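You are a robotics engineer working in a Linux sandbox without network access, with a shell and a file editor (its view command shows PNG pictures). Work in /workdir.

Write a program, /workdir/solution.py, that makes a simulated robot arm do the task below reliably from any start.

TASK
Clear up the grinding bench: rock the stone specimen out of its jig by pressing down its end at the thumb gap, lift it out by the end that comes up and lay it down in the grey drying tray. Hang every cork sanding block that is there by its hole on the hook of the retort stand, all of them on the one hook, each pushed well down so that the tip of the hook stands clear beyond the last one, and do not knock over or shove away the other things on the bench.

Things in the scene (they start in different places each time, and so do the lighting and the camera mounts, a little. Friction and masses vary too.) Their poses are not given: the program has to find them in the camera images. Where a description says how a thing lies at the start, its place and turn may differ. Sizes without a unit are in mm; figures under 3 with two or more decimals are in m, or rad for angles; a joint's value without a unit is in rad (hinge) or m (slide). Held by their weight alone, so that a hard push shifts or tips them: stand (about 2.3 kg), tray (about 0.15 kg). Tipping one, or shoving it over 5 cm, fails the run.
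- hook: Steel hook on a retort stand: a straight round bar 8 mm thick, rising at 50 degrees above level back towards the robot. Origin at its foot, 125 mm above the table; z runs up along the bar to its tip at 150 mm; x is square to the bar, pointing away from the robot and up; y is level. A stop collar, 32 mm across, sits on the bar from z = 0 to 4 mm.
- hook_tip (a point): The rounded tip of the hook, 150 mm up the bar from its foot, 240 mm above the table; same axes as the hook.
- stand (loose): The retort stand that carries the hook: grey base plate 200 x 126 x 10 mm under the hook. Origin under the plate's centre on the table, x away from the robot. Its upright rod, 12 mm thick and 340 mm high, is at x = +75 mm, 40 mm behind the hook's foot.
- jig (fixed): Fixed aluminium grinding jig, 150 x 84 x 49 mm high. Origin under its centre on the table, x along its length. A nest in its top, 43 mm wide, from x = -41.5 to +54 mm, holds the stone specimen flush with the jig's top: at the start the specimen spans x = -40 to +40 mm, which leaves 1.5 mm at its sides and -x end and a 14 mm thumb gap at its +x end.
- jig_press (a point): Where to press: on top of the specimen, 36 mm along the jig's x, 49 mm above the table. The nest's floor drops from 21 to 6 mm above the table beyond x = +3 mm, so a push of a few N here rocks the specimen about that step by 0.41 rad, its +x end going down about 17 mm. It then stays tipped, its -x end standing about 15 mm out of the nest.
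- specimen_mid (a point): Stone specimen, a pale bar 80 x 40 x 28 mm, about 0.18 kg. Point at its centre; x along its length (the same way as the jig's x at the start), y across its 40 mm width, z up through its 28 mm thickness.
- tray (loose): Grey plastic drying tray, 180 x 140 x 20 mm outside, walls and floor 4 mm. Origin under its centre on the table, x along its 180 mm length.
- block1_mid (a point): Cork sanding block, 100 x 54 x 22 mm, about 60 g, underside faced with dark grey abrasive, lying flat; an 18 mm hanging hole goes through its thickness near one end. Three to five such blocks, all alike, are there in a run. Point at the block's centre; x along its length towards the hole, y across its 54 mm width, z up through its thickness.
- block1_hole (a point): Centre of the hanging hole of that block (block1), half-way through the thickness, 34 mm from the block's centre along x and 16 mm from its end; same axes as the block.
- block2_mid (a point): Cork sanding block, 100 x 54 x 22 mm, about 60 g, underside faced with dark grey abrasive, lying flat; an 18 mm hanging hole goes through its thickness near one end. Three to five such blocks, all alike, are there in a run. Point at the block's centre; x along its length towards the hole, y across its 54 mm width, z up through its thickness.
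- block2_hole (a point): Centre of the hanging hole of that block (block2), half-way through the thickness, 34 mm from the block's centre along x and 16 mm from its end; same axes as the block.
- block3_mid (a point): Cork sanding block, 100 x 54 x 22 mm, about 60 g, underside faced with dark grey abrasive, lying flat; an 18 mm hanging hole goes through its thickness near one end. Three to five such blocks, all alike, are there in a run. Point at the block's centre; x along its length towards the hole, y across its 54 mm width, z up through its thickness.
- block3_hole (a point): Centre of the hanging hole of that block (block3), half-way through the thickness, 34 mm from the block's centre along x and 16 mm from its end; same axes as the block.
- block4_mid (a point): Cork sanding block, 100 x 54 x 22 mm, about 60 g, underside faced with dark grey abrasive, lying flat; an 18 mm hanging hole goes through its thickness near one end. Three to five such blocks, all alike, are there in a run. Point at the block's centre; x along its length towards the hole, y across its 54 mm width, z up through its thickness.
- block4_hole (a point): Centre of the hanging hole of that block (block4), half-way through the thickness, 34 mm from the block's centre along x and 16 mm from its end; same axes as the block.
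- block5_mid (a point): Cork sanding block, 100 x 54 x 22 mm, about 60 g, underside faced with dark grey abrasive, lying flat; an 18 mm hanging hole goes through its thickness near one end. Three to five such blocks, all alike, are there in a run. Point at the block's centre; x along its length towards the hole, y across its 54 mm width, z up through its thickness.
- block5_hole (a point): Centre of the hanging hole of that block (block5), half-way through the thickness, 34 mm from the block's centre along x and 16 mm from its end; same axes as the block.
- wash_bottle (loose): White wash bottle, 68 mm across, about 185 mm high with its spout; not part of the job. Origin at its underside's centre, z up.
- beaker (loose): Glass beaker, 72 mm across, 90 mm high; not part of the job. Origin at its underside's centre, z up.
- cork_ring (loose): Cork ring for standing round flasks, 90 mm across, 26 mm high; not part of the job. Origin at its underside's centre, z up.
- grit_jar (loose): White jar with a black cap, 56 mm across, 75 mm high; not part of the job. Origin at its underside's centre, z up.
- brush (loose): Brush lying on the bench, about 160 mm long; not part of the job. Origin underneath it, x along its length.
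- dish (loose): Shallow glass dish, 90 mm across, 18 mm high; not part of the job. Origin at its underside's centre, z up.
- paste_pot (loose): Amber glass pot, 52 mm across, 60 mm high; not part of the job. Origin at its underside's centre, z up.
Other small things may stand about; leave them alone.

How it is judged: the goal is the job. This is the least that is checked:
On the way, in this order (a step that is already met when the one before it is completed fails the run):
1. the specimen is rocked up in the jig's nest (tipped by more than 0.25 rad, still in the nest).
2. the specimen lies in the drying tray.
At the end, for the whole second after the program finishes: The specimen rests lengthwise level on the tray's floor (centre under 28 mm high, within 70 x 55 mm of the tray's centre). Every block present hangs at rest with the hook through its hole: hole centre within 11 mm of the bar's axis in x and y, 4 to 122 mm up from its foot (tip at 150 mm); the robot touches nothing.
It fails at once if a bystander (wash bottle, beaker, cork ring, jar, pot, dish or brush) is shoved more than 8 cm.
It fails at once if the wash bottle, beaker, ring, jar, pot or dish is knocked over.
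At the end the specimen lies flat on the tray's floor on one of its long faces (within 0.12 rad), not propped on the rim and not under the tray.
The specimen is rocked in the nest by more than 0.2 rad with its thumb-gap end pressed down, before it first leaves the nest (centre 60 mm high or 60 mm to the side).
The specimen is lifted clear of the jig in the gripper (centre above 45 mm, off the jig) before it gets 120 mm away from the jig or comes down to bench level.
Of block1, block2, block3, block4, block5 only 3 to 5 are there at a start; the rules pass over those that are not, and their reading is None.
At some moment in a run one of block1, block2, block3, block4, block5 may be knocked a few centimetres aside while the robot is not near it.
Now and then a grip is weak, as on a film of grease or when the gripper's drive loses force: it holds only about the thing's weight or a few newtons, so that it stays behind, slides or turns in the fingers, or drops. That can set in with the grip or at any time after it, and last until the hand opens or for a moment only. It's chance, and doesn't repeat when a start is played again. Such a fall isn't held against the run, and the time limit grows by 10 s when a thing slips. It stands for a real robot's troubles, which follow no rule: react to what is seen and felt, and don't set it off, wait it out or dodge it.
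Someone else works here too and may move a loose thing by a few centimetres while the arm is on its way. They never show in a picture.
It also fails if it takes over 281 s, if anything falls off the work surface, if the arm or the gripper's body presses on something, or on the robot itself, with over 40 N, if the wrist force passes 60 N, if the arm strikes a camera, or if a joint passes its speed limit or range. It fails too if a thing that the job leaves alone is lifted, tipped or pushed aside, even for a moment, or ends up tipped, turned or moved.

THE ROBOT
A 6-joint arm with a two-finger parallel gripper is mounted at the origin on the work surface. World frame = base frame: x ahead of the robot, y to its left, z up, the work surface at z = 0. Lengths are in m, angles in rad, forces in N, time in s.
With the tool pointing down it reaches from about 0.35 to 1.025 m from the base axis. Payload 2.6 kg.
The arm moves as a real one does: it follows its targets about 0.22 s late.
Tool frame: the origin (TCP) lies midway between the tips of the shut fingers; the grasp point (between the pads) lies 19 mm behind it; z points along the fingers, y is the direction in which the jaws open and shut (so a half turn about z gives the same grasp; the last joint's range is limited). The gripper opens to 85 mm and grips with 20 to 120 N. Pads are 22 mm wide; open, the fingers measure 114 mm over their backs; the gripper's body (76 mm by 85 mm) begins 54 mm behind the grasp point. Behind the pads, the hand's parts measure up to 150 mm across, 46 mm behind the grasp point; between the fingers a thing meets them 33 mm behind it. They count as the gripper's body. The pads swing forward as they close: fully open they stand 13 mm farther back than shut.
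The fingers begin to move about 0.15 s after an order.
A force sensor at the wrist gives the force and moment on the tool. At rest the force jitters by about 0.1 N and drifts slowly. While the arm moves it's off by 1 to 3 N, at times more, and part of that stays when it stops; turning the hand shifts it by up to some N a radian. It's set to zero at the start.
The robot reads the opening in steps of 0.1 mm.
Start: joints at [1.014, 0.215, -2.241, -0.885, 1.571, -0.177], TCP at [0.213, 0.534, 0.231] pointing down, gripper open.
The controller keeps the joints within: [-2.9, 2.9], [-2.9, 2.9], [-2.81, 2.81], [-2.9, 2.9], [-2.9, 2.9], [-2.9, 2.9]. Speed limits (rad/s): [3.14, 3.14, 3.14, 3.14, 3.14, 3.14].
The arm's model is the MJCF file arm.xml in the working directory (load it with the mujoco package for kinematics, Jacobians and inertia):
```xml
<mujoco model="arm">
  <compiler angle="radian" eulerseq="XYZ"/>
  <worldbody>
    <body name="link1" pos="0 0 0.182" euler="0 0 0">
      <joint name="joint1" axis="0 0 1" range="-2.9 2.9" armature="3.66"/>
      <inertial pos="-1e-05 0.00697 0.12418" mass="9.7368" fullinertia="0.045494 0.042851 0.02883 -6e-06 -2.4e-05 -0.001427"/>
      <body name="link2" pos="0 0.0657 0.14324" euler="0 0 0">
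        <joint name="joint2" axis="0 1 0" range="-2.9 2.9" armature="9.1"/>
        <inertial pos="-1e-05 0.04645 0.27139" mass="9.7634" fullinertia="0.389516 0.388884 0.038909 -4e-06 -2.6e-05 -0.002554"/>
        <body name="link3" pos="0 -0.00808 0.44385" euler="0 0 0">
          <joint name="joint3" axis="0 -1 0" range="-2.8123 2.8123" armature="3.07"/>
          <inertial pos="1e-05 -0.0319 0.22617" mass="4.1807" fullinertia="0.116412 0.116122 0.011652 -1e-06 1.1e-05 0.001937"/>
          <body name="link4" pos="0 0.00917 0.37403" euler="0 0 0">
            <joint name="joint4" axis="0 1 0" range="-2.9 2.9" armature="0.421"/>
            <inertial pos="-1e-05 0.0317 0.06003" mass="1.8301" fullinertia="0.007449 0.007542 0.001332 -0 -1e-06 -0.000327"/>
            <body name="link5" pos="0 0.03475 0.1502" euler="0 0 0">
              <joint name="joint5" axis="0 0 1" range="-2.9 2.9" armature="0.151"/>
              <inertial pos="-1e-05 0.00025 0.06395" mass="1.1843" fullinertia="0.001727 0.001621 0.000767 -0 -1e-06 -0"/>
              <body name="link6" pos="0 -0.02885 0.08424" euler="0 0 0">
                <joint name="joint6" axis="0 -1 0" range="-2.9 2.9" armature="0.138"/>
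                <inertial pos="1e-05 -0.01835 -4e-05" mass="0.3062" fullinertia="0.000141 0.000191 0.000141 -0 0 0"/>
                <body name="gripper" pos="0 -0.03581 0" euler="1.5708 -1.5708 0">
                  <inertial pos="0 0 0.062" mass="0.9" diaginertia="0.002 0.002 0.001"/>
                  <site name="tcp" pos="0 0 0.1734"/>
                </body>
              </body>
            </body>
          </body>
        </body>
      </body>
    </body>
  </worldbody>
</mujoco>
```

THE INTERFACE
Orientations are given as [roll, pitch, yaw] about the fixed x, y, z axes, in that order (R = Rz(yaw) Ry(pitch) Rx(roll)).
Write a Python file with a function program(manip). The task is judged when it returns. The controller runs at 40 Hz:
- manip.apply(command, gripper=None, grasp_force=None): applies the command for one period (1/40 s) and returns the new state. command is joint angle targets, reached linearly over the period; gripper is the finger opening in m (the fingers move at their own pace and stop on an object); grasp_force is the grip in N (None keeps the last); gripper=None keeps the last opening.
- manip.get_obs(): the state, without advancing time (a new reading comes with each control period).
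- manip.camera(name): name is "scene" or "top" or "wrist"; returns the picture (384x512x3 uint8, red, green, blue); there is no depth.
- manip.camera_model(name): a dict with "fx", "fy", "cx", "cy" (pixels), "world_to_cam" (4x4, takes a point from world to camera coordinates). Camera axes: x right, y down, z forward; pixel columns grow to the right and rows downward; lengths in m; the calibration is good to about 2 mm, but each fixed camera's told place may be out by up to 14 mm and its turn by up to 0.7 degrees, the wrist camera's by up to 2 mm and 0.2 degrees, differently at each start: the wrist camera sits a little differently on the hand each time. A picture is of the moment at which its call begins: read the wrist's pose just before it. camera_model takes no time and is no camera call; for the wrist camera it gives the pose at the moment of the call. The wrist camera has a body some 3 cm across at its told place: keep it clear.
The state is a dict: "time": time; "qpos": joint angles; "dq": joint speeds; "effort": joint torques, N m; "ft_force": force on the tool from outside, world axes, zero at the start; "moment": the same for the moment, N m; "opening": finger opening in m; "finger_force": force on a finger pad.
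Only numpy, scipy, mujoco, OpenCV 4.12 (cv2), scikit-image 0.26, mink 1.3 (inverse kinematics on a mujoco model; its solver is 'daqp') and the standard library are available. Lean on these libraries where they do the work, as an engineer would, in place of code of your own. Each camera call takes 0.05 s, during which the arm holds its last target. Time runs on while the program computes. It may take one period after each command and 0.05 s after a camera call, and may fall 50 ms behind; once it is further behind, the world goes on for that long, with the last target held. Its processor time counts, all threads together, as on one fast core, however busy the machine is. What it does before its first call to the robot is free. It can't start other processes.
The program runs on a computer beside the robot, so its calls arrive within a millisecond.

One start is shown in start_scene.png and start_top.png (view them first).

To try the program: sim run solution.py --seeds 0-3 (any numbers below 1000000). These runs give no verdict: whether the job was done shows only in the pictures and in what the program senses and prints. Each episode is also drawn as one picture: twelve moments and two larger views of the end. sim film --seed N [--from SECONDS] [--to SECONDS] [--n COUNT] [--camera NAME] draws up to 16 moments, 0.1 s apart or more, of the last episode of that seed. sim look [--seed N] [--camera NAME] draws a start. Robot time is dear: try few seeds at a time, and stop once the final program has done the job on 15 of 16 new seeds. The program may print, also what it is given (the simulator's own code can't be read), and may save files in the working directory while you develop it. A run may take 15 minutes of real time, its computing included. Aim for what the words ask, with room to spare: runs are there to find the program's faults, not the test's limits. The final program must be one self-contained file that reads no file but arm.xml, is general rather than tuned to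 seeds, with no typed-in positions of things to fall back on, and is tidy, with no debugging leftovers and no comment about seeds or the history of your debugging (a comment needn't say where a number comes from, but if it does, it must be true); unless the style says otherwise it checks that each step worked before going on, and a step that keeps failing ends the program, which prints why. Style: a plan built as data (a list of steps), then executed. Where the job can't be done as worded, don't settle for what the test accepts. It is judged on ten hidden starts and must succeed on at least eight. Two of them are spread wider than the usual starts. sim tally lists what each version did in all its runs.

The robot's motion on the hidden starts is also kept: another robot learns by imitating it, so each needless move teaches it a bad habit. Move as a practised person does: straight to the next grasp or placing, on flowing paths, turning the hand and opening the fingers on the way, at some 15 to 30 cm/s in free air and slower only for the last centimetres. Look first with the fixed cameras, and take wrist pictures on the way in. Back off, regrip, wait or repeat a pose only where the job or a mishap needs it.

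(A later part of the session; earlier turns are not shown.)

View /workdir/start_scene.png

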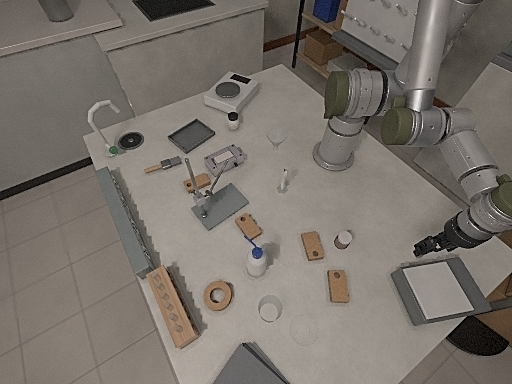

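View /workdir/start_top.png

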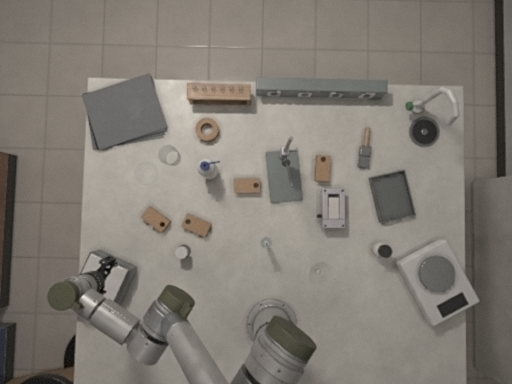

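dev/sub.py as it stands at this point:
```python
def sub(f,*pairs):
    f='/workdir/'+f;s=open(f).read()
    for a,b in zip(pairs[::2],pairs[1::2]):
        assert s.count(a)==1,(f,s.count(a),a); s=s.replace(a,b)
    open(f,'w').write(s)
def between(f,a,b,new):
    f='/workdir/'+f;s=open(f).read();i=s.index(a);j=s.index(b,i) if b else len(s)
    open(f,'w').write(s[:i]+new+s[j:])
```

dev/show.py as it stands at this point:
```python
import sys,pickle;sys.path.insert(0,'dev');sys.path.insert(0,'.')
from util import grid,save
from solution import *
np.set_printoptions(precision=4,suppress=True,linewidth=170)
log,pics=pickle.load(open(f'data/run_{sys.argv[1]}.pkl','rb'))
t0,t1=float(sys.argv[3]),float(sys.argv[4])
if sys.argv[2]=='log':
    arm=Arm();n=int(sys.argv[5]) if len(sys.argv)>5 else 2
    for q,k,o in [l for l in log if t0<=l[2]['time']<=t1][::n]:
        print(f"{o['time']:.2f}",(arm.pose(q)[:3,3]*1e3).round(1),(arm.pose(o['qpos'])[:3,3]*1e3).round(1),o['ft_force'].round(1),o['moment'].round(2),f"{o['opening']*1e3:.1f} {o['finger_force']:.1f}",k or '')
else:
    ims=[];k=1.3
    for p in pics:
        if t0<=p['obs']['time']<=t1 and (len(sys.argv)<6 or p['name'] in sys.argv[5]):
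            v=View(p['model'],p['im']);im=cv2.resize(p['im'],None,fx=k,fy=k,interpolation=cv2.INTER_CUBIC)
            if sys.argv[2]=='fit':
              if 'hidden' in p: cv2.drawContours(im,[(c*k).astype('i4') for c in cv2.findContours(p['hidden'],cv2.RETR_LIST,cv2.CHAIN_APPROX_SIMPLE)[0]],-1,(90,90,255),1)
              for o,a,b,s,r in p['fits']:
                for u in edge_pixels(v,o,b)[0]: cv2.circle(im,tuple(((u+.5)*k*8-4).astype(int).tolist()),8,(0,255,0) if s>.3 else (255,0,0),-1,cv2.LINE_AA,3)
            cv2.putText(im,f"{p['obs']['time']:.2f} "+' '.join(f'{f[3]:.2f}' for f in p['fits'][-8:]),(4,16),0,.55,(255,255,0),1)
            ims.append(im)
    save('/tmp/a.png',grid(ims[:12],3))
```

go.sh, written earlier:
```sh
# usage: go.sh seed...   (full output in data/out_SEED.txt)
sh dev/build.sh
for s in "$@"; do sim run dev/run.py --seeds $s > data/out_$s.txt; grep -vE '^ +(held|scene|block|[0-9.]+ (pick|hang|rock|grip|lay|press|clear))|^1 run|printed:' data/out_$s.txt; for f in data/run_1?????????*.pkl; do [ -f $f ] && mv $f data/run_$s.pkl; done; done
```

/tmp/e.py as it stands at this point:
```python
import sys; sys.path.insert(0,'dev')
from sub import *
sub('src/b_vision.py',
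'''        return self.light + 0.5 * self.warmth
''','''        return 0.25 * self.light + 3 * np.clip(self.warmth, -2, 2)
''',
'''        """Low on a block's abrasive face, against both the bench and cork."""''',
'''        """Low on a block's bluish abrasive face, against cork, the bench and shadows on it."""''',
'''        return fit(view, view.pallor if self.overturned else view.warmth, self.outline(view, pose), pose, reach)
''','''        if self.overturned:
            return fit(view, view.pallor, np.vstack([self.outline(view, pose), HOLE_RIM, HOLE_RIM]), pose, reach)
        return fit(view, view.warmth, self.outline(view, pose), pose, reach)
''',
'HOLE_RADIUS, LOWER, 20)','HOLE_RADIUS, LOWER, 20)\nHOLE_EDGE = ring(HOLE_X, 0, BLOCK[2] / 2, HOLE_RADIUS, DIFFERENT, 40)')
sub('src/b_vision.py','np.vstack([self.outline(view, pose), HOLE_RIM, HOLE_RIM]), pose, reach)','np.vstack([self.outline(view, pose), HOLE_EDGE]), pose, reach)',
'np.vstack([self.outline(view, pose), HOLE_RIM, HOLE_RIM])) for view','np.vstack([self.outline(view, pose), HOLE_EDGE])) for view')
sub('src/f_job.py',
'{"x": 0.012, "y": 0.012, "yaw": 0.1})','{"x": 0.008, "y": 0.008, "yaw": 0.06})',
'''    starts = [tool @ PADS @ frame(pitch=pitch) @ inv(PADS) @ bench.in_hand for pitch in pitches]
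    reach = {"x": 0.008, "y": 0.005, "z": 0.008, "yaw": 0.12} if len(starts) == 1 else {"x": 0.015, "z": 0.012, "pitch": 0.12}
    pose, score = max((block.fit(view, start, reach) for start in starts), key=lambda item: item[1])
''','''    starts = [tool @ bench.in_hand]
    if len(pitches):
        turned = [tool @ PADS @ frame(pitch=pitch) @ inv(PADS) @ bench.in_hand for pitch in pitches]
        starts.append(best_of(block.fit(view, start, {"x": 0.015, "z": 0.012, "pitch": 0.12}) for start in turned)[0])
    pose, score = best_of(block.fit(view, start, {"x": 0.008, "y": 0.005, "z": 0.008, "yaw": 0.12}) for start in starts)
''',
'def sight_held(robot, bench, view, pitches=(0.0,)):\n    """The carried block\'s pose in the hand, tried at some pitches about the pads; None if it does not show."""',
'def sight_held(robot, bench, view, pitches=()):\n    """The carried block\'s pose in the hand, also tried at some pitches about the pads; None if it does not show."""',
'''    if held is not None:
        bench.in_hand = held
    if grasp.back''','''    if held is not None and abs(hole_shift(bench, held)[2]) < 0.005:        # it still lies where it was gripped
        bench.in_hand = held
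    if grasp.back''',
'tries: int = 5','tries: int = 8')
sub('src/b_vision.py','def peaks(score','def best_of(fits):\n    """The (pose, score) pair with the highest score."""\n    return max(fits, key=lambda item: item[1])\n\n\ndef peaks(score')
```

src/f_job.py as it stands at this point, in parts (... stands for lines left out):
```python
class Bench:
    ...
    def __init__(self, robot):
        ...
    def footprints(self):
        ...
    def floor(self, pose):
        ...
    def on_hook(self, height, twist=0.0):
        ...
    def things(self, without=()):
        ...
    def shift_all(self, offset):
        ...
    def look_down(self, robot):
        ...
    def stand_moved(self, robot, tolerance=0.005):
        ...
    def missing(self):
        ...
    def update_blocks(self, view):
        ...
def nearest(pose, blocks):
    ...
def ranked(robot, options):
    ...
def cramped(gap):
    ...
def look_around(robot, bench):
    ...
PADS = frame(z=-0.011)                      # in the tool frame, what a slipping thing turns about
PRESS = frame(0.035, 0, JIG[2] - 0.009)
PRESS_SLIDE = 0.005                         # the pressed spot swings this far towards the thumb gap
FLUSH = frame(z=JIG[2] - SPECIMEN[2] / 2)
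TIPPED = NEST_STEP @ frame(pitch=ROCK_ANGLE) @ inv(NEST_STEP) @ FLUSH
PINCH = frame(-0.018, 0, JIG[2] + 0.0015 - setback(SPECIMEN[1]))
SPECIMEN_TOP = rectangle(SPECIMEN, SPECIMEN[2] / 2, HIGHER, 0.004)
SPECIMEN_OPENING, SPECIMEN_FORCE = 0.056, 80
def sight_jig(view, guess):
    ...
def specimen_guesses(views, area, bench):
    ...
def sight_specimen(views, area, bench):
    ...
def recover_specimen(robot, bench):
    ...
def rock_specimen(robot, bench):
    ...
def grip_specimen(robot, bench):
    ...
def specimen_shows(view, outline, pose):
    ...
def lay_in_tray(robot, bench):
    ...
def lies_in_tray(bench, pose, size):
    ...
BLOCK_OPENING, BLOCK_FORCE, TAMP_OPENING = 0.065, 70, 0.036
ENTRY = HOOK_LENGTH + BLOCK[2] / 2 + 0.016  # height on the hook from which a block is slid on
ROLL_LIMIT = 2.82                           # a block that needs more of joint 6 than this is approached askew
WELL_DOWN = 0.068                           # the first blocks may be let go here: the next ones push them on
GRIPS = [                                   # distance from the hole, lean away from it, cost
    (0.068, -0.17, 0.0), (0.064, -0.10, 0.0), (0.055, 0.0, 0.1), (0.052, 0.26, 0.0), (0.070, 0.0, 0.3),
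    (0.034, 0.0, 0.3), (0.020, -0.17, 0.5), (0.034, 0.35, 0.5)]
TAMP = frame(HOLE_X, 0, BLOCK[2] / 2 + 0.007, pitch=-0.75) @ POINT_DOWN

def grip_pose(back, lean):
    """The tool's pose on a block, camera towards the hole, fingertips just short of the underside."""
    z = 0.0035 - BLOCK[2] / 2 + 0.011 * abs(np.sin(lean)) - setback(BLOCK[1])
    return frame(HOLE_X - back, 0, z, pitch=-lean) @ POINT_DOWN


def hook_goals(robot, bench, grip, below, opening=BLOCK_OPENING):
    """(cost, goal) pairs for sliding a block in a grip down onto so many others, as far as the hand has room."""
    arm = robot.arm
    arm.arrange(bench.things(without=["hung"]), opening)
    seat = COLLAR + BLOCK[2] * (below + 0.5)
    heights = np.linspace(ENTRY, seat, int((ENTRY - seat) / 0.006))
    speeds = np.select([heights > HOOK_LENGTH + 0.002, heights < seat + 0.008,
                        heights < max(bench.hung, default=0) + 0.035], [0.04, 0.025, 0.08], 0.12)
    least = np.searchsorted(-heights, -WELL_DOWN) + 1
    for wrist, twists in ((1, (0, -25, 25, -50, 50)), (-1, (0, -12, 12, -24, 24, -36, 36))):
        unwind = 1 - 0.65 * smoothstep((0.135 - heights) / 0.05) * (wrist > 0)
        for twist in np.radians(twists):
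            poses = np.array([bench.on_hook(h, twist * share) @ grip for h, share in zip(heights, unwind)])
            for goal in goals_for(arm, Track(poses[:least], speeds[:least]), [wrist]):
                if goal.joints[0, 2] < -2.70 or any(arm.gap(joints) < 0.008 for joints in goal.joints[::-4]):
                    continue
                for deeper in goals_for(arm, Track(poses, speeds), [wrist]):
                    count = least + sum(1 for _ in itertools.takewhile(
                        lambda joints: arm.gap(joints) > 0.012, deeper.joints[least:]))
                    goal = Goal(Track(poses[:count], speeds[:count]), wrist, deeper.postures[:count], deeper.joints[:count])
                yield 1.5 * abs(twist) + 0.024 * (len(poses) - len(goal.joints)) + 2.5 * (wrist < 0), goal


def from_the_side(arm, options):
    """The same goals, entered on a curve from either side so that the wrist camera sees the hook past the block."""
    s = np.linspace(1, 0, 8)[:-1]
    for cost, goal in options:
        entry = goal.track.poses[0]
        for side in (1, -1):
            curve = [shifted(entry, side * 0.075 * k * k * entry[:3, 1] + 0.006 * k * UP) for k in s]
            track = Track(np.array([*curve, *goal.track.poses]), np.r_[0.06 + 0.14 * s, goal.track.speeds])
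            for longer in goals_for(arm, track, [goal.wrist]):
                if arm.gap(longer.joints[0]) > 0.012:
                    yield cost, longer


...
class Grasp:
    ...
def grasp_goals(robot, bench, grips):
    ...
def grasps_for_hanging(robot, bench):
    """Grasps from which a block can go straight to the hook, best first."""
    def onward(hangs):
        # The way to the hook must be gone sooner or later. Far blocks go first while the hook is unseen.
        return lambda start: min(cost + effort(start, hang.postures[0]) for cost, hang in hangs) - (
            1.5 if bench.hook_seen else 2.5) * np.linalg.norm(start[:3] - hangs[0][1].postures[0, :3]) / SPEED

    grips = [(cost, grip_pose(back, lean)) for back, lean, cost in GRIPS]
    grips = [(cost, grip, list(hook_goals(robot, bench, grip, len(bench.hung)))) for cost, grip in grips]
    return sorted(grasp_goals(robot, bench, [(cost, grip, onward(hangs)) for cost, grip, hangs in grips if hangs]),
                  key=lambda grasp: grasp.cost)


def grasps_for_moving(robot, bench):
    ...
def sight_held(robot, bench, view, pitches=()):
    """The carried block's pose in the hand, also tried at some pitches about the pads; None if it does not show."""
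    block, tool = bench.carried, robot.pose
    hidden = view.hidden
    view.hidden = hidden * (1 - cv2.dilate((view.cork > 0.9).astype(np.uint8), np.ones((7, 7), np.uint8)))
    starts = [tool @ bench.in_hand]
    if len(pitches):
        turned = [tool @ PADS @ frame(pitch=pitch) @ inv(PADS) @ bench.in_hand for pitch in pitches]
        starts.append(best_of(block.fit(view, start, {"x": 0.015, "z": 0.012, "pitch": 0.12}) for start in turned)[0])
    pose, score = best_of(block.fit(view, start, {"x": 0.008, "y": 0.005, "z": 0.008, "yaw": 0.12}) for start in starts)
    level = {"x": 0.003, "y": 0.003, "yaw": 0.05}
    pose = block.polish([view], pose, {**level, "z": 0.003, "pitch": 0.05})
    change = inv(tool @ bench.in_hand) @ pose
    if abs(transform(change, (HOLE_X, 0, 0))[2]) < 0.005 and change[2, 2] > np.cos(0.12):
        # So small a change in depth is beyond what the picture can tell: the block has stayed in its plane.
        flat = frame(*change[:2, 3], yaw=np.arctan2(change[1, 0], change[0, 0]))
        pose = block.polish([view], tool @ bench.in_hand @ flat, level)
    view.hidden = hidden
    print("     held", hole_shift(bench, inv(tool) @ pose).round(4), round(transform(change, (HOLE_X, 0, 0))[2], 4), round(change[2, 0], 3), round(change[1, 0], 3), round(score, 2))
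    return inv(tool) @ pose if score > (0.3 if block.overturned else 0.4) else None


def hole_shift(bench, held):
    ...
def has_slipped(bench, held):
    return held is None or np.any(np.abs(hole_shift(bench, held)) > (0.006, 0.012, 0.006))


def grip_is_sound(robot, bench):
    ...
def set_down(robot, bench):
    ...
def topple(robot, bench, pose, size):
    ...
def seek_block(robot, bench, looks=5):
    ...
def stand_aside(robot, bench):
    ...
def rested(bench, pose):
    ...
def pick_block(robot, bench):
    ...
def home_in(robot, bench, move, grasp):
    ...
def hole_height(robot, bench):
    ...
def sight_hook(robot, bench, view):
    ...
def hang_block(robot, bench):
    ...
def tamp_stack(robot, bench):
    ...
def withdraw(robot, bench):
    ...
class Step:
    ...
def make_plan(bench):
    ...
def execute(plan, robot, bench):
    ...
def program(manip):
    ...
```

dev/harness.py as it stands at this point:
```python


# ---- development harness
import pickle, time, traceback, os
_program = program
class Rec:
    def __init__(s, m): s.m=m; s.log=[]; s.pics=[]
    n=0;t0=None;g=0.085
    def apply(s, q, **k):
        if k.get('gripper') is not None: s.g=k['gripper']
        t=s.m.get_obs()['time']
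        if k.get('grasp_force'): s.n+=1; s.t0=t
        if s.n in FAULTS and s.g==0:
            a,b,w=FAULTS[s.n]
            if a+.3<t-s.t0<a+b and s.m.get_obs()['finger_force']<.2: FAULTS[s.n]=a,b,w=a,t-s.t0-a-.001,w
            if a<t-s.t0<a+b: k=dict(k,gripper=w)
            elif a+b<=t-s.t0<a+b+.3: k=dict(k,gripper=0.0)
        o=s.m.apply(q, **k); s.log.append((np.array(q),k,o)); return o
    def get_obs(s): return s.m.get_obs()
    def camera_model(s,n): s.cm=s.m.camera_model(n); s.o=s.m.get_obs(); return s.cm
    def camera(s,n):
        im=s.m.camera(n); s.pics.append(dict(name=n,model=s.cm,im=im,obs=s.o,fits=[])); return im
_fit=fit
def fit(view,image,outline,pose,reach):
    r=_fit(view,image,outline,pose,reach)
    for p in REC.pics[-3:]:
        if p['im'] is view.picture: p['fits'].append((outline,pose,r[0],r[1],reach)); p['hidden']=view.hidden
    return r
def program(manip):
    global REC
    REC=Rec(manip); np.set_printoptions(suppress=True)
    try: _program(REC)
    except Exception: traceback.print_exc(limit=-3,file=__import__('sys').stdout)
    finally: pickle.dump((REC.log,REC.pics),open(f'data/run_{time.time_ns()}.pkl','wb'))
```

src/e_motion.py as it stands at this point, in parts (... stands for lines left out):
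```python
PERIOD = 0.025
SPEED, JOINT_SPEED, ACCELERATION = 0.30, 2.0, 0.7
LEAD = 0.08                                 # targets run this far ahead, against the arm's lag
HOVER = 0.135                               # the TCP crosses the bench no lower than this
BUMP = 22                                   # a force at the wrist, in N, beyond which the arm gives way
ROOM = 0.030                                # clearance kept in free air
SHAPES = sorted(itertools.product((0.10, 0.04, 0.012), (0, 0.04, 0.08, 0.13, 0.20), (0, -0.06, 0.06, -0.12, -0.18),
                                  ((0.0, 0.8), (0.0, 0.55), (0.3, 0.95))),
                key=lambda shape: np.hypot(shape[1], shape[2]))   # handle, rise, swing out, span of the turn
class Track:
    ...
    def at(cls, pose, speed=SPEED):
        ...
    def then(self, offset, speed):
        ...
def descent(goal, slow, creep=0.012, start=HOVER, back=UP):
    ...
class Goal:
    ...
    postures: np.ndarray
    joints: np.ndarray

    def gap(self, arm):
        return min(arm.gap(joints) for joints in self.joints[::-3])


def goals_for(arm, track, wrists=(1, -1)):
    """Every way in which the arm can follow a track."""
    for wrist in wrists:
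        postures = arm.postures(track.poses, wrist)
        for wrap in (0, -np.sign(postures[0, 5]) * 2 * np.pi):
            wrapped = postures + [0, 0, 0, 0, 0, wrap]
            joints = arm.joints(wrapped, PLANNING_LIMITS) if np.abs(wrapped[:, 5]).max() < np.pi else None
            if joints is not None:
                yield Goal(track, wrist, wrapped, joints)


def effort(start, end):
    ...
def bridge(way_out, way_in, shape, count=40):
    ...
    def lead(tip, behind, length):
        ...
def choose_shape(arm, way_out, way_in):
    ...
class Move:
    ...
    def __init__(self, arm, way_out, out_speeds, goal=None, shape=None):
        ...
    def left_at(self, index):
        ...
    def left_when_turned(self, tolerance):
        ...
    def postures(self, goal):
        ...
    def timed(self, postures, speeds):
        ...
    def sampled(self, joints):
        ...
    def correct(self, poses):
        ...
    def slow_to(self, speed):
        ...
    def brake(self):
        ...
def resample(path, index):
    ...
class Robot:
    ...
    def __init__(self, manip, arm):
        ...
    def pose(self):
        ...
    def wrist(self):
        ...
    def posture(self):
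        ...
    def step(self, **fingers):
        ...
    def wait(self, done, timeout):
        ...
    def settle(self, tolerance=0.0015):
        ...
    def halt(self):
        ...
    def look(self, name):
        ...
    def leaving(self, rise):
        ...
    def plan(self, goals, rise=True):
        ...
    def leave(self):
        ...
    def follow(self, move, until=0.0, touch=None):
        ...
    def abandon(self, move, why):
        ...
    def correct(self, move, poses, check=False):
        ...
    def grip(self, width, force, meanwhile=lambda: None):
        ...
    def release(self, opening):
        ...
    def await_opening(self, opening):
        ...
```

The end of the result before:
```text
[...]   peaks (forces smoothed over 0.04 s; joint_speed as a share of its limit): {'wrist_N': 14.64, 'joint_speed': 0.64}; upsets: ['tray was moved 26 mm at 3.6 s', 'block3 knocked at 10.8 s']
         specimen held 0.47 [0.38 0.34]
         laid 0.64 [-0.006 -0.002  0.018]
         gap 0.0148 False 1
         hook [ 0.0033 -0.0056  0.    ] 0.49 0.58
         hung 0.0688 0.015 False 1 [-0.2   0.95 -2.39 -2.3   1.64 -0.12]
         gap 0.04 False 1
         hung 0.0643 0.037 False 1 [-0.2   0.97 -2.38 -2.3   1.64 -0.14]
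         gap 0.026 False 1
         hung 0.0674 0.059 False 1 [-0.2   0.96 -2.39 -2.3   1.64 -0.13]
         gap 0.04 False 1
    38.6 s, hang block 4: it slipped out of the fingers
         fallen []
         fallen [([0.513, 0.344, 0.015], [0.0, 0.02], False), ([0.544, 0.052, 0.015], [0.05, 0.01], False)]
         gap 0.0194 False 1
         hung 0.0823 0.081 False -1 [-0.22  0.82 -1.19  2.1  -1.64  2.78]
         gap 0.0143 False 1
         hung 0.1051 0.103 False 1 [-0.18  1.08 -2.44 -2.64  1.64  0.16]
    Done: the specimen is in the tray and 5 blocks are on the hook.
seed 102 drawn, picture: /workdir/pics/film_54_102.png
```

```bash
cd /workdir && FAULTS="(6,(3.9,0.3,0.056))" sh dev/go.sh 102; tail -25 data/out_102.txt
```

```text
seed 102: ran (63.81 s, 5.08 s of it while the program computed)
  peaks (forces smoothed over 0.04 s; joint_speed as a share of its limit): {'wrist_N': 13.55, 'joint_speed': 0.64}; upsets: ['tray was moved 26 mm at 4.1 s', 'block3 knocked at 10.8 s']
    9.0 s, lay the specimen in the tray: it slipped out of the fingers
         specimen [(0.42, [0.447, -0.376, 0.026]), (0.41, [0.444, -0.376, 0.026]), (0.4, 'flat'), (0.39, 'tipped')]
         specimen held 0.57 [0.27 0.35]
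         laid 0.62 [0.002 0.001 0.018]
         gap 0.0148 False 1
         hook [ 0.0033 -0.0057  0.    ] 0.48 0.56
         hung 0.0688 0.015 False 1 [-0.2   0.95 -2.39 -2.3   1.64 -0.12]
         gap 0.04 False 1
         hung 0.0643 0.037 False 1 [-0.2   0.97 -2.38 -2.3   1.64 -0.14]
         gap 0.026 False 1
         hung 0.0674 0.059 False 1 [-0.2   0.96 -2.39 -2.3   1.64 -0.14]
         gap 0.04 False 1
         fallen []
         fallen []
         hung 0.0864 0.081 True 1 [-0.27  0.25 -2.34 -1.01  1.57 -0.26]
         gap 0.0141 False 1
    57.8 s, hang block 5: the block has shifted in the fingers
         hung 0.1057 0.103 False 1 [-0.31  1.07 -2.44 -2.64  1.76 -0.76]
    Done: the specimen is in the tray and 5 blocks are on the hook.
seed 102 drawn, picture: /workdir/pics/film_55_102.png
         fallen []
         hung 0.0864 0.081 True 1 [-0.27  0.25 -2.34 -1.01  1.57 -0.26]
          50.36 pick block 5
         gap 0.0141 False 1
         block [ 0.005  -0.0097  0.    ] 0.012
         block [-0.0002  0.001   0.    ] 0.0
         scene [0.0025 0.0013] 0.64 [0.0026 0.0019] 0.63
         held [0.0006 0.0005 0.    ] -0.0014 0.001 -0.01 0.66
          55.12 hang block 5
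         held [-0.0008  0.001  -0.0062] -0.0062 -0.035 0.008 0.63
    57.8 s, hang block 5: the block has shifted in the fingers
          57.8 pick block 5
         held [-0.0005  0.0007 -0.0054] -0.0054 -0.033 0.003 0.58
          57.8 hang block 5
         held [-0.0001 -0.0001 -0.    ] 0.0036 0.049 -0.005 0.56
         scene [0. 0.] 0.63 [0. 0.] 0.63
         held [-0.      0.0004 -0.    ] -0.0008 -0.006 0.003 0.62
         scene [0. 0.] 0.64 [0. 0.] 0.64
         held [-0.0001  0.0004 -0.    ] 0.002 0.032 0.005 0.57
         hung 0.1057 0.103 False 1 [-0.31  1.07 -2.44 -2.64  1.76 -0.76]
          61.15 press the blocks down
          61.15 clear the bench
    Done: the specimen is in the tray and 5 blocks are on the hook.
seed 102 drawn, picture: /workdir/pics/film_55_102.png
1 run
```

```bash
cd /workdir && cat > /tmp/e.py <<'EOF'
import sys; sys.path.insert(0,'dev')
from sub import *
sub('src/f_job.py','> (0.006, 0.012, 0.006))','> (0.006, 0.012, 0.008))','[2]) < 0.005 and change[2, 2] > np.cos(0.12)','[2]) < 0.007 and change[2, 2] > np.cos(0.12)')
sub('dev/harness.py',"if k.get('grasp_force'): s.n+=1; s.t0=t","if k.get('grasp_force'): s.n=(max(s.n,100) if k['grasp_force']==BLOCK_FORCE else s.n)+1; s.t0=t")
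EOF
python /tmp/e.py; FAULTS="(105,(3.7,0.3,0.056))" sh dev/go.sh 102; tail -22 data/out_102.txt
```

```text
seed 102: ran (68.33 s, 3.95 s of it while the program computed)
  peaks (forces smoothed over 0.04 s; joint_speed as a share of its limit): {'wrist_N': 14.65, 'joint_speed': 0.64}; upsets: ['tray was moved 26 mm at 3.8 s', 'block3 knocked at 10.8 s']
         specimen held 0.48 [0.38 0.33]
         laid 0.64 [-0.006 -0.002  0.018]
         gap 0.0148 False 1
    15.2 s, hang block 1: it slipped out of the fingers
         gap 0.0133 False 1
         hook [ 0.0033 -0.0056  0.    ] 0.49 0.58
         hung 0.0687 0.015 False 1 [-0.2   0.96 -2.39 -2.3   1.64 -0.12]
         gap 0.04 False 1
    26.1 s, hang block 2: it slipped out of the fingers
         gap 0.04 False 1
    28.5 s, hang block 2: there is no clear route
         gap 0.04 False 1
         fallen []
         fallen [([0.6, 0.198, 0.01], [-0.02, -0.01], False)]
         hung 0.0643 0.037 True 1 [-0.26  0.27 -2.3  -1.    1.57 -0.25]
         gap 0.0251 False 1
         hung 0.0674 0.059 False 1 [-0.2   0.96 -2.39 -2.3   1.64 -0.12]
         gap 0.04 False 1
         hung 0.0828 0.081 False 1 [-0.2   0.93 -2.42 -2.3   1.64 -0.14]
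         gap 0.0145 False 1
         hung 0.1046 0.103 False 1 [-0.18  1.09 -2.43 -2.64  1.65  0.14]
    Done: the specimen is in the tray and 5 blocks are on the hook.
seed 102 drawn, picture: /workdir/pics/film_56_102.png
         held [-0.0011  0.0001 -0.    ] -0.0018 0.005 0.002 0.65
         scene [0.0001 0.0015] 0.62 [-0.0003  0.0012] 0.62
         held [ 0.0003  0.0003 -0.    ] -0.0007 -0.002 0.002 0.64
         hung 0.0828 0.081 False 1 [-0.2   0.93 -2.42 -2.3   1.64 -0.14]
          57.52 pick block 5
         gap 0.0145 False 1
         block [ 0.0055 -0.0101  0.    ] 0.013
         block [-0.0002  0.0009  0.    ] 0.002
         scene [0.0001 0.0015] 0.63 [-0.0003  0.0012] 0.63
         held [0.0007 0.0006 0.    ] -0.0014 0.002 -0.009 0.66
          61.17 hang block 5
         held [-0.0006  0.0002 -0.    ] -0.0023 -0.009 -0.002 0.66
         scene [0.0001 0.0015] 0.63 [-0.0003  0.0012] 0.63
         held [-0.0001 -0.0001 -0.    ] -0.0018 -0.0 -0.006 0.66
         scene [0.0001 0.0015] 0.63 [-0.0003  0.0012] 0.62
         held [-0.0001 -0.0001 -0.    ] 0.0004 0.033 -0.006 0.58
         hung 0.1046 0.103 False 1 [-0.18  1.09 -2.43 -2.64  1.65  0.14]
          65.6 press the blocks down
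          65.6 clear the bench
    Done: the specimen is in the tray and 5 blocks are on the hook.
seed 102 drawn, picture: /workdir/pics/film_56_102.png
1 run
```

```bash
cd /workdir && sed -n 1,75p data/out_102.txt; python dev/show.py 102 log 23 30 4 | head -80
```

```text
seed 102: ran (68.33 s, 3.95 s of it while the program computed)
  peaks (forces smoothed over 0.04 s; joint_speed as a share of its limit): {'wrist_N': 14.65, 'joint_speed': 0.64}; upsets: ['tray was moved 26 mm at 3.8 s', 'block3 knocked at 10.8 s']
  printed:
          0.05 rock the specimen
          6.08 grip the specimen
          7.53 lay the specimen in the tray
         specimen held 0.48 [0.38 0.33]
         laid 0.64 [-0.006 -0.002  0.018]
          10.65 pick block 1
         gap 0.0148 False 1
         block [-0.0015 -0.0038  0.    ] 0.011
         block [0.0011 0.0008 0.    ] 0.008
         scene [0. 0.] 0.61 [0. 0.] 0.61
         held [-0.0008  0.0004  0.    ] -0.0023 -0.002 -0.01 0.66
          14.03 hang block 1
    15.2 s, hang block 1: it slipped out of the fingers
          15.22 pick block 1
         gap 0.0133 False 1
         block [-0.0004  0.0002  0.    ] 0.003
         block [0.001  0.0015 0.    ] 0.003
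         scene [0. 0.] 0.61 [0. 0.] 0.61
         held [-0.0009  0.0004 -0.    ] -0.0023 -0.009 -0.01 0.65
          17.55 hang block 1
         held [-0.0004 -0.0001  0.    ] -0.0026 0.004 0.005 0.67
         held [0.0009 0.0003 0.    ] -0.0036 -0.03 0.004 0.67
         hook [ 0.0033 -0.0056  0.    ] 0.49 0.58
         held [-0.0001 -0.0001 -0.    ] -0.0035 -0.027 -0.007 0.67
         scene [0. 0.] 0.62 [0. 0.] 0.62
         held [-0.      0.0004  0.    ] -0.0035 -0.028 -0.002 0.66
         hung 0.0687 0.015 False 1 [-0.2   0.96 -2.39 -2.3   1.64 -0.12]
          21.75 pick block 2
         gap 0.04 False 1
         block [ 0.0043 -0.0095  0.    ] 0.005
         block [-0.0009 -0.001   0.    ] 0.005
         scene [0.     0.0004] 0.64 [0. 0.] 0.64
         held [-0.0002  0.0008  0.    ] -0.0022 -0.009 -0.01 0.67
          24.82 hang block 2
    26.1 s, hang block 2: it slipped out of the fingers
          26.14 pick block 2
         gap 0.04 False 1
         block [ 0.0024 -0.0004  0.    ] 0.0
         block [ 0.0002 -0.0005  0.    ] 0.001
         scene [0.     0.0004] 0.64 [0. 0.] 0.64
         held [-0.0004  0.0005  0.    ] -0.0021 -0.008 -0.016 0.67
          28.49 hang block 2
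    28.5 s, hang block 2: there is no clear route
          28.49 pick block 2
         held [-0. -0. -0.] -0.0021 -0.008 0.003 0.66
         gap 0.04 False 1
         block [0.0016 0.0003 0.    ] 0.004
         block [-0.     -0.0007  0.    ] 0.005
         scene [0.     0.0004] 0.64 [0. 0.] 0.64
         held [-0.0002  0.0008 -0.    ] -0.0022 -0.011 -0.01 0.66
          33.69 hang block 2
         held [-0.0001  0.     -0.    ] -0.0026 -0.013 0.002 0.66
         scene [0.     0.0004] 0.64 [0. 0.] 0.64
         held [ 0.0003 -0.0003 -0.    ] -0.003 -0.018 0.005 0.66
         scene [0.     0.0004] 0.64 [0. 0.] 0.64
         held [ 0.0008 -0.0011 -0.015 ] -0.015 0.073 0.064 0.36
         fallen []
         fallen [([0.6, 0.198, 0.01], [-0.02, -0.01], False)]
         hung 0.0643 0.037 True 1 [-0.26  0.27 -2.3  -1.    1.57 -0.25]
          41.18 pick block 3
         gap 0.0251 False 1
         block [ 0.0018 -0.0063  0.    ] 0.021
         block [-0.001  -0.0005  0.    ] 0.001
         scene [0.0001 0.0006] 0.64 [0.0001 0.001 ] 0.63
         held [ 0.0002  0.0008 -0.    ] -0.001 0.011 -0.01 0.63
          45.35 hang block 3
         held [ 0.0006  0.     -0.    ] -0.0032 -0.029 -0.001 0.62
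         scene [0.0001 0.0009] 0.63 [0.0007 0.0011] 0.63
         held [-0.0008 -0.0003  0.    ] -0.0018 0.0 -0.012 0.67
         scene [0.0001 0.0009] 0.63 [-0.0004  0.0002] 0.63
         held [-0.0013 -0.0002 -0.    ] -0.0018 0.015 -0.012 0.66
         hung 0.0674 0.059 False 1 [-0.2   0.96 -2.39 -2.3   1.64 -0.12]
23.02 [459.8  56.3 175.1] [500.1  33.3 184.2] [-0.1 -0.4  0.2] [-0.09  0.13  0.01] 65.0 0.0 
23.17 [440.4  67.2 155.6] [471.6  48.6 177.7] [0.6 0.  0. ] [-0.1   0.04  0.  ] 65.0 0.0 
23.27 [436.4  67.9 134.2] [459.4  56.5 171.9] [2.4 0.4 3.2] [-0.12 -0.14 -0.02] 65.0 0.0 
23.37 [440.   63.3 116.2] [446.8  62.7 157.1] [-0.3  2.2  0.8] [-0.05  0.05  0.01] 65.0 0.0 
23.47 [441.5  60.3  98.2] [441.8  63.6 138.5] [ 0.3  0.  -0.5] [-0.14  0.01  0.01] 65.0 0.0 
23.57 [441.7  59.8  80.2] [441.7  63.  120.5] [ 0.4  0.1 -0. ] [-0.13 -0.02 -0.  ] 65.0 0.0 
23.72 [441.6  59.7  62.2] [441.7  61.1  93.5] [ 0.5 -0.4 -1.5] [-0.18 -0.03  0.  ] 65.0 0.0 
23.82 [441.1  59.2  44.2] [442.7  60.8  80.5] [0.1 0.  0.7] [-0.12 -0.05  0.  ] 65.0 0.0 
23.92 [440.7  58.7  29. ] [442.8  60.3  64.9] [0.5 0.4 0.7] [-0.13 -0.05 -0.01] 65.0 0.0 
24.02 [440.8  58.7  21. ] [440.2  60.2  47.6] [ 0.9 -0.6 -0.7] [-0.16 -0.04  0.01] 65.0 0.0 
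24.12 [440.8  58.7  13.5] [438.1  60.3  33.6] [ 0.1  0.1 -0.8] [-0.15 -0.03  0.01] 65.0 0.0 
24.22 [440.8  58.7   5.6] [438.4  60.1  24. ] [-0.1  0.1 -0.1] [-0.15 -0.04  0.  ] 65.0 0.0 
24.32 [440.8  58.7   0.7] [438.6  60.   15.7] [ 0.5  1.1 -0.1] [-0.14 -0.03 -0.  ] 65.0 0.0 
24.42 [440.8  58.7   1.2] [438.5  60.    8.2] [ 0.6  0.4 -0.7] [-0.15 -0.02  0.  ] 65.0 0.0 
24.52 [440.9  58.7   1.5] [439.2  59.8   4.1] [ 0.5 -0.  -0. ] [-0.15 -0.04 -0.  ] 65.0 0.0 
24.67 [440.9  58.7   1.5] [440.4  59.2   2.6] [ 0.3 -0.  -0.1] [-0.15 -0.03 -0.  ] 65.0 0.0 
24.77 [440.9  58.7   1.5] [440.7  58.8   2.2] [ 0.8  0.  -0.1] [-0.14  0.01  0.01] 55.6 0.2 
24.92 [440.9  58.7   3.2] [441.5  58.7   2.8] [-1.1  0.1  9.7] [0.17 0.49 0.06] 51.3 70.9 
25.02 [440.9  58.7  11.7] [441.2  58.6   2.4] [0.5 0.2 1. ] [-0.1  -0.14 -0.01] 51.3 73.8 
25.12 [440.8  58.7  27.8] [440.9  58.5   3.5] [ 0.1  0.3 -1.6] [-0.16 -0.01  0.01] 53.7 5.3 
25.22 [440.6  58.7  50.8] [442.3  58.1  12.8] [ 0.1  0.3 -1.4] [-0.17 -0.02 -0.  ] 53.9 1.2 
25.32 [440.4  58.8  76.8] [442.3  58.1  28.3] [-0.5  0.4 -1.9] [-0.16 -0.03  0.  ] 46.7 0.0 
25.42 [441.4  58.  102. ] [442.8  58.   49.9] [-0.2  0.5 -0.9] [-0.15 -0.03  0.01] 31.2 0.0 
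25.52 [445.   55.1 119.7] [443.6  57.9  74.4] [ 0.5  0.5 -0.6] [-0.13 -0.05 -0.01] 15.1 0.0 
25.62 [446.3  53.9 124.7] [442.7  57.2  96.7] [-0.5  1.2 -0. ] [-0.11  0.02  0.01] 0.6 0.0 
25.72 [446.3  53.9 124.7] [445.3  55.5 113.5] [0.8 0.1 0.5] [-0.13 -0.06  0.  ] 0.0 0.0 
25.82 [446.3  53.9 124.7] [445.5  54.7 120.6] [0.3 0.  0.6] [-0.15 -0.02 -0.  ] 0.0 0.0 
25.92 [446.3  53.9 124.7] [445.   54.4 122.5] [ 0.3 -0.1 -0.5] [-0.15 -0.03  0.01] 0.0 0.0 
26.02 [446.3  53.9 124.7] [445.1  54.1 123.1] [ 0.2 -0.  -0.3] [-0.15 -0.03  0.  ] 0.0 0.0 
26.12 [446.3  53.9 124.7] [445.4  54.  123.5] [-0.1  0.3 -0.5] [-0.14 -0.03 -0.  ] 0.0 0.0 
26.49 [446.3  53.9 124.7] [446.2  54.  124.6] [ 0.5 -0.  -0. ] [-0.15 -0.03  0.01] 28.2 0.0 
26.59 [446.3  53.9 124.7] [446.3  54.  124.6] [0.3 0.  0.2] [-0.15 -0.03  0.  ] 43.2 0.0 
26.69 [446.3  53.9 124.7] [446.3  53.9 124.7] [ 0.6 -0.2  0. ] [-0.15 -0.04 -0.  ] 58.1 0.0 
26.79 [444.7  55.4 129. ] [446.3  53.9 124.7] [ 0.6  0.3 -0.1] [-0.15 -0.04 -0.  ] 69.8 0.0 
26.89 [440.6  59.  133.9] [445.4  54.  125.6] [ 0.2 -0.1 -0.6] [-0.16 -0.04  0.  ] 70.0 0.0 
26.99 [440.7  58.7 113.4] [445.9  54.5 131.3] [-1.1 -0.   0.7] [-0.15  0.02  0.01] 70.0 0.0 
27.09 [440.7  58.7  95. ] [446.7  55.7 130.3] [-1.2  0.   1. ] [-0.13  0.03  0.01] 70.0 0.0 
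27.24 [440.9  58.7  81.4] [444.4  56.1 109.3] [-0.3  0.3 -1.8] [-0.18  0.02  0.01] 70.0 0.0 
27.39 [442.   58.5  63.4] [445.8  56.1  92.2] [ 0.8  0.7 -0. ] [-0.14 -0.05 -0.01] 65.0 0.0 
27.49 [443.2  58.1  45.4] [446.2  56.3  80.2] [0.7 0.4 0.8] [-0.11 -0.05 -0.  ] 65.0 0.0 
27.59 [443.3  57.8  29.8] [445.6  56.3  65.4] [ 0.7  0.4 -0.5] [-0.14 -0.03 -0.  ] 65.0 0.0 
27.69 [443.4  57.8  21.4] [444.5  56.3  48.6] [ 0.4  0.9 -0.2] [-0.16 -0.04  0.  ] 65.0 0.0 
27.79 [443.5  57.8  14.1] [444.3  56.4  34.7] [ 0.2  0.1 -0.5] [-0.14 -0.03 -0.01] 65.0 0.0 
27.89 [443.5  57.8   6.1] [444.6  56.4  24.8] [ 1.2 -0.  -0.2] [-0.14 -0.03  0.01] 65.0 0.0 
27.99 [443.5  57.8   0.8] [444.9  56.3  16.4] [ 0.8  0.7 -0.1] [-0.15 -0.03  0.01] 65.0 0.0 
28.09 [443.5  57.8   1.2] [444.7  56.3   8.7] [ 0.4  0.1 -0.5] [-0.16 -0.03 -0.  ] 65.0 0.0 
28.19 [443.5  57.8   1.5] [444.3  56.4   4.3] [-0.  -0.  -0.2] [-0.16 -0.03 -0.  ] 65.0 0.0 
28.34 [443.5  57.8   1.5] [444.1  57.    2.6] [ 0.   0.5 -0.3] [-0.15 -0.03  0.  ] 65.0 0.0 
28.44 [443.5  57.8   1.5] [444.   57.4   2.3] [-0.   0.   0.3] [-0.18 -0.03  0.  ] 55.6 0.0 
28.64 [443.5  57.8   3.2] [444.8  57.4   2.9] [-0.9 -1.4 10.1] [-0.12  0.47  0.06] 51.3 70.8 
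28.74 [443.5  57.8  11.7] [444.8  57.4   2.9] [-0.8 -1.6 10.7] [-0.13  0.48  0.06] 51.3 70.7 
28.84 [443.4  57.8  27.8] [444.1  57.5   3.7] [-0.4  0.1 -2.1] [-0.16  0.02  0.01] 51.2 72.7 
28.94 [443.2  57.8  50.8] [445.1  57.3  12.5] [ 0.5 -0.2 -1.3] [-0.17 -0.05  0.  ] 51.2 72.7 
29.04 [443.1  57.9  76.8] [445.   57.3  27.9] [ 1.  -0.2 -2.2] [-0.16 -0.03  0.01] 51.2 72.7 
29.14 [442.7  57.9 102.8] [445.6  57.3  49.6] [ 0.3 -0.1 -0.8] [-0.15 -0.03 -0.  ] 51.2 72.7 
29.24 [441.4  57.8 130.3] [446.   57.2  74.1] [ 0.5  0.2 -1.4] [-0.16 -0.05 -0.01] 51.2 72.7 
29.34 [440.8  57.7 135.9] [443.3  57.8  99.6] [-0.7  0.6 -2. ] [-0.14 -0.    0.01] 51.2 72.7 
29.44 [440.9  57.7 112.1] [444.3  58.4 123.4] [0.2 0.4 2.1] [-0.1  -0.03  0.  ] 51.2 72.7 
29.54 [441.1  57.7 101.9] [443.9  58.2 124.3] [ 0.2  0.1 -0.8] [-0.16 -0.    0.01] 51.2 72.7 
29.64 [441.1  57.7  92. ] [444.   58.1 114.5] [ 1.   0.4 -0. ] [-0.17 -0.06 -0.  ] 51.2 72.7 
29.74 [441.   57.7  77.3] [443.2  58.3 103.6] [-0.3  0.3 -0.9] [-0.14 -0.02 -0.  ] 51.2 72.7 
29.84 [441.   57.7  61.9] [443.7  58.2  92.3] [ 0.7  0.5 -0.6] [-0.14 -0.02 -0.  ] 51.2 72.7 
29.94 [441.   57.7  46.9] [443.8  58.1  78.2] [ 0.5  0.  -0.8] [-0.15 -0.04 -0.  ] 51.2 72.7
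```

```bash
cd /workdir && cat > /tmp/e.py <<'EOF'
import sys; sys.path.insert(0,'dev')
from sub import *
sub('src/e_motion.py','def goals_for(arm, track, wrists=(1, -1)):','def goals_for(arm, track, wrists=(1, -1), limits=PLANNING_LIMITS):',
'arm.joints(wrapped, PLANNING_LIMITS) if','arm.joints(wrapped, limits) if')
sub('src/f_job.py','''def hook_goals(robot, bench, grip, below, opening=BLOCK_OPENING):
    """(cost, goal) pairs for sliding a block in a grip down onto so many others, as far as the hand has room."""
    arm = robot.arm
''','''def hook_goals(robot, bench, grip, below, opening=BLOCK_OPENING, reserve=False):
    """(cost, goal) pairs for sliding a block in a grip down onto so many others, as far as the hand has room.

    With reserve, they leave room for a grip that turns out a little different.
    """
    arm = robot.arm
    limits, fold, room = (PLANNING_LIMITS, 2.70, 0.008) if reserve else (PLANNING_LIMITS + 0.015, 2.72, 0.005)
''',
'''            for goal in goals_for(arm, Track(poses[:least], speeds[:least]), [wrist]):
                if goal.joints[0, 2] < -2.70 or any(arm.gap(joints) < 0.008 for joints in goal.joints[::-4]):
                    continue
''','''            for goal in goals_for(arm, Track(poses[:least], speeds[:least]), [wrist], limits):
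                gap = goal.gap(arm)
                if goal.joints[0, 2] < -fold or gap < room:
                    continue
''',
'for deeper in goals_for(arm, Track(poses, speeds), [wrist]):','for deeper in goals_for(arm, Track(poses, speeds), [wrist], limits):',
'+ 2.5 * (wrist < 0), goal','+ 2.5 * (wrist < 0) + 300 * max(0.008 - gap, 0), goal',
'list(hook_goals(robot, bench, grip, len(bench.hung)))) for','list(hook_goals(robot, bench, grip, len(bench.hung), reserve=True))) for',
'for longer in goals_for(arm, track, [goal.wrist]):','for longer in goals_for(arm, track, [goal.wrist], PLANNING_LIMITS + 0.015):')
EOF
python /tmp/e.py; sed -n '/^def hook_goals/,/^def from_the_side/p' src/f_job.py; cat dev/hem.py; cat dev/grips.py
```

```text
def hook_goals(robot, bench, grip, below, opening=BLOCK_OPENING, reserve=False):
    """(cost, goal) pairs for sliding a block in a grip down onto so many others, as far as the hand has room.

    With reserve, they leave room for a grip that turns out a little different.
    """
    arm = robot.arm
    limits, fold, room = (PLANNING_LIMITS, 2.70, 0.008) if reserve else (PLANNING_LIMITS + 0.015, 2.72, 0.005)
    arm.arrange(bench.things(without=["hung"]), opening)
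    seat = COLLAR + BLOCK[2] * (below + 0.5)
    heights = np.linspace(ENTRY, seat, int((ENTRY - seat) / 0.006))
    speeds = np.select([heights > HOOK_LENGTH + 0.002, heights < seat + 0.008,
                        heights < max(bench.hung, default=0) + 0.035], [0.04, 0.025, 0.08], 0.12)
    least = np.searchsorted(-heights, -WELL_DOWN) + 1
    for wrist, twists in ((1, (0, -25, 25, -50, 50)), (-1, (0, -12, 12, -24, 24, -36, 36))):
        unwind = 1 - 0.65 * smoothstep((0.135 - heights) / 0.05) * (wrist > 0)
        for twist in np.radians(twists):
            poses = np.array([bench.on_hook(h, twist * share) @ grip for h, share in zip(heights, unwind)])
            for goal in goals_for(arm, Track(poses[:least], speeds[:least]), [wrist], limits):
                gap = goal.gap(arm)
                if goal.joints[0, 2] < -fold or gap < room:
                    continue
                for deeper in goals_for(arm, Track(poses, speeds), [wrist], limits):
                    count = least + sum(1 for _ in itertools.takewhile(
                        lambda joints: arm.gap(joints) > 0.012, deeper.joints[least:]))
                    goal = Goal(Track(poses[:count], speeds[:count]), wrist, deeper.postures[:count], deeper.joints[:count])
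                yield 1.5 * abs(twist) + 0.024 * (len(poses) - len(goal.joints)) + 2.5 * (wrist < 0) + 300 * max(0.008 - gap, 0), goal


def from_the_side(arm, options):
import sys,time;sys.path.insert(0,'dev')
from starts import *
class M:
    def __init__(s,pics,log): s.p=pics;s.log=log;s.k=0
    def get_obs(s): return s.p[s.k]['obs']
    def camera_model(s,n): return next(p for p in s.p[s.k:] if p['name']==n)['model'] if n!='wrist' else s.wm
    def camera(s,n): return next(p for p in s.p[s.k:] if p['name']==n)['im']
ims=[]
for spec in sys.argv[1:]:
    s,t=spec.split(':');log,pics=pickle.load(open(f'data/run_{s}.pkl','rb'))
    m=M(pics,log);w=next(p for p in pics if p['name']=='wrist');a=Arm()
    m.wm=dict(w['model'],world_to_cam=np.array(w['model']['world_to_cam'])@a.pose(w['obs']['qpos'])@inv(a.pose(pics[0]['obs']['qpos'])))
    r=Robot(m,a);b=Bench(r)
    m.k=max(i for i,p in enumerate(pics) if p['name']=='top' and p['obs']['time']<float(t))
    r.target=np.array(pics[m.k]['obs']['qpos']);n=b.block_count
    old=b.blocks;top=r.look('top');b.hung=[.02,.042,.064,.086][:n-1];b.blocks=[];b.update_blocks(top)
    if not b.blocks:
        m.k=next(i for i,p in enumerate(pics) if i>m.k and p['name']=='wrist');m.k+=1;p=pics[m.k];b.blocks=find_blocks(View(p['model'],p['im']))
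    b.hook_seen=True
    G=grasps_for_hanging(r,b);print(s,[(x.pose[:2,3].round(3),round(np.arctan2(x.pose[1,0],x.pose[0,0]),2)) for x in b.blocks],len(G))
    for g in sorted(G,key=lambda g:-g.gap)[:3]:
        a.arrange(b.things(without=[g.block]),g.opening);j=min(g.goal.joints,key=a.gap);a.gap(j);c=a.data.contact
        k=np.argmin(c.dist) if a.data.ncon else None
        names={x:n for n,sl in a.things.items() for gs in sl for x in gs}|{a.camera:'cam'}|{f:f'finger{i}' for i,f in enumerate(a.fingers)}
        print('  ',round(g.cost,1),round(g.gap,4),(inv(g.block.pose)@g.goal.track.poses[-1])[0,2:].round(3),[names.get(x,x) for x in c.geom[k]] if k is not None else '')
    print('  ',{k:[p[:2,3].round(2).tolist() for p in v] for k,v in b.bystanders.items()})
    im=cv2.resize(top.picture,None,fx=3,fy=3,interpolation=cv2.INTER_CUBIC)
    for k,v in b.bystanders.items():
        for p in v: cv2.putText(im,k,tuple((top.project(p[:3,3])*3).astype(int).tolist()),0,.5,(255,0,0),1)
    ims.append(im[250:850,300:1200])
save('/tmp/a.png',grid(ims,2))
import sys,pickle,numpy as np
for s in sys.argv[1:]:
    log,pics=pickle.load(open(f'data/run_{s}.pkl','rb'))
    last=None;out=[]
    for q,k,o in log:
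        if k: out.append(f"\n{o['time']:.2f} {k}: ")
        cur=(o['opening']*1e3,o['finger_force'])
        if (cur[1]>0.3 or last and last[1]>0.3) and (last is None or abs(cur[0]-last[0])>.25 or abs(cur[1]-last[1])>8):
            out.append(f"[{o['time']:.2f} {cur[0]:.1f} {cur[1]:.0f}N]");last=cur
    print('seed',s,''.join(out))
```

```bash
cd /workdir && cat > /tmp/e.py <<'EOF'
import sys; sys.path.insert(0,'dev')
from sub import *
sub('src/f_job.py','''                yield 1.5 * abs(twist) + 0.024 * (len(poses) - len(goal.joints)) + 2.5 * (wrist < 0) + 300 * max(0.008 - gap, 0), goal
''','''                short = len(poses) - len(goal.joints)
                yield 1.5 * abs(twist) + 0.024 * short + 2.5 * (wrist < 0) + 300 * max(0.008 - gap, 0), goal
''')
sub('dev/harness.py',"        if s.n in FAULTS","""        if 'hook' in FAULTS and CUR and CUR[1].carried is not None and CUR[0].held_width and len(CUR[1].hung)==CUR[1].block_count-1:
            p=(inv(CUR[1].stand@HOOK)@CUR[0].pose@CUR[1].in_hand@frame(HOLE_X))[:3,3]
            if p[2]<FAULTS['hook'] and np.hypot(*p[:2])<.01: FAULTS[s.n]=(t-s.t0,.3,.056); del FAULTS['hook']
        if s.n in FAULTS""",
"_fit=fit\n","CUR=[]\n_hang=hang_block\ndef hang_block(r,b): CUR[:]=r,b; _hang(r,b)\n_fit=fit\n")
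EOF
python /tmp/e.py; FAULTS="('hook',0.150)," sh dev/go.sh 102; tail -12 data/out_102.txt
```

```text
seed 102: ran (60.16 s, 3.48 s of it while the program computed)
  peaks (forces smoothed over 0.04 s; joint_speed as a share of its limit): {'wrist_N': 16.36, 'joint_speed': 0.64}; upsets: ['tray was moved 26 mm at 3.8 s', 'block3 knocked at 10.8 s']
         specimen held 0.48 [0.38 0.33]
         laid 0.64 [-0.007 -0.002  0.018]
         gap 0.0148 False 1
         hook [ 0.0029 -0.0061  0.    ] 0.48 0.56
         hung 0.0688 0.015 False 1 [-0.2   0.95 -2.39 -2.3   1.64 -0.13]
         gap 0.04 False 1
         hung 0.0643 0.037 False 1 [-0.2   0.97 -2.38 -2.3   1.64 -0.14]
         gap 0.0257 False 1
         hung 0.0674 0.059 False 1 [-0.2   0.96 -2.39 -2.3   1.64 -0.14]
         gap 0.04 False 1
         hung 0.0828 0.081 False 1 [-0.2   0.93 -2.42 -2.3   1.64 -0.14]
         gap 0.0138 False 1
         fallen []
         fallen []
         hung 0.1136 0.103 True 1 [-0.23  0.22 -2.38 -1.03  1.57 -0.27]
         tamped [np.float64(0.0168213548288495), np.float64(0.038821354828849505), np.float64(0.060821354828849504), np.float64(0.0828213548288495), np.float64(0.10414171618827922)]
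    Done: the specimen is in the tray and 5 blocks are on the hook.
seed 102 drawn, picture: /workdir/pics/film_57_102.png
         scene [0.0001 0.0015] 0.63 [-0.0003  0.0012] 0.62
         held [-0.0009 -0.0026 -0.0101] -0.0101 0.121 0.035 0.54
         fallen []
         fallen []
         hung 0.1136 0.103 True 1 [-0.23  0.22 -2.38 -1.03  1.57 -0.27]
          52.38 press the blocks down
         scene [0.0042 0.0022] 0.63 [0.0047 0.0027] 0.63
         tamped [np.float64(0.0168213548288495), np.float64(0.038821354828849505), np.float64(0.060821354828849504), np.float64(0.0828213548288495), np.float64(0.10414171618827922)]
          57.23 clear the bench
    Done: the specimen is in the tray and 5 blocks are on the hook.
seed 102 drawn, picture: /workdir/pics/film_57_102.png
1 run
```

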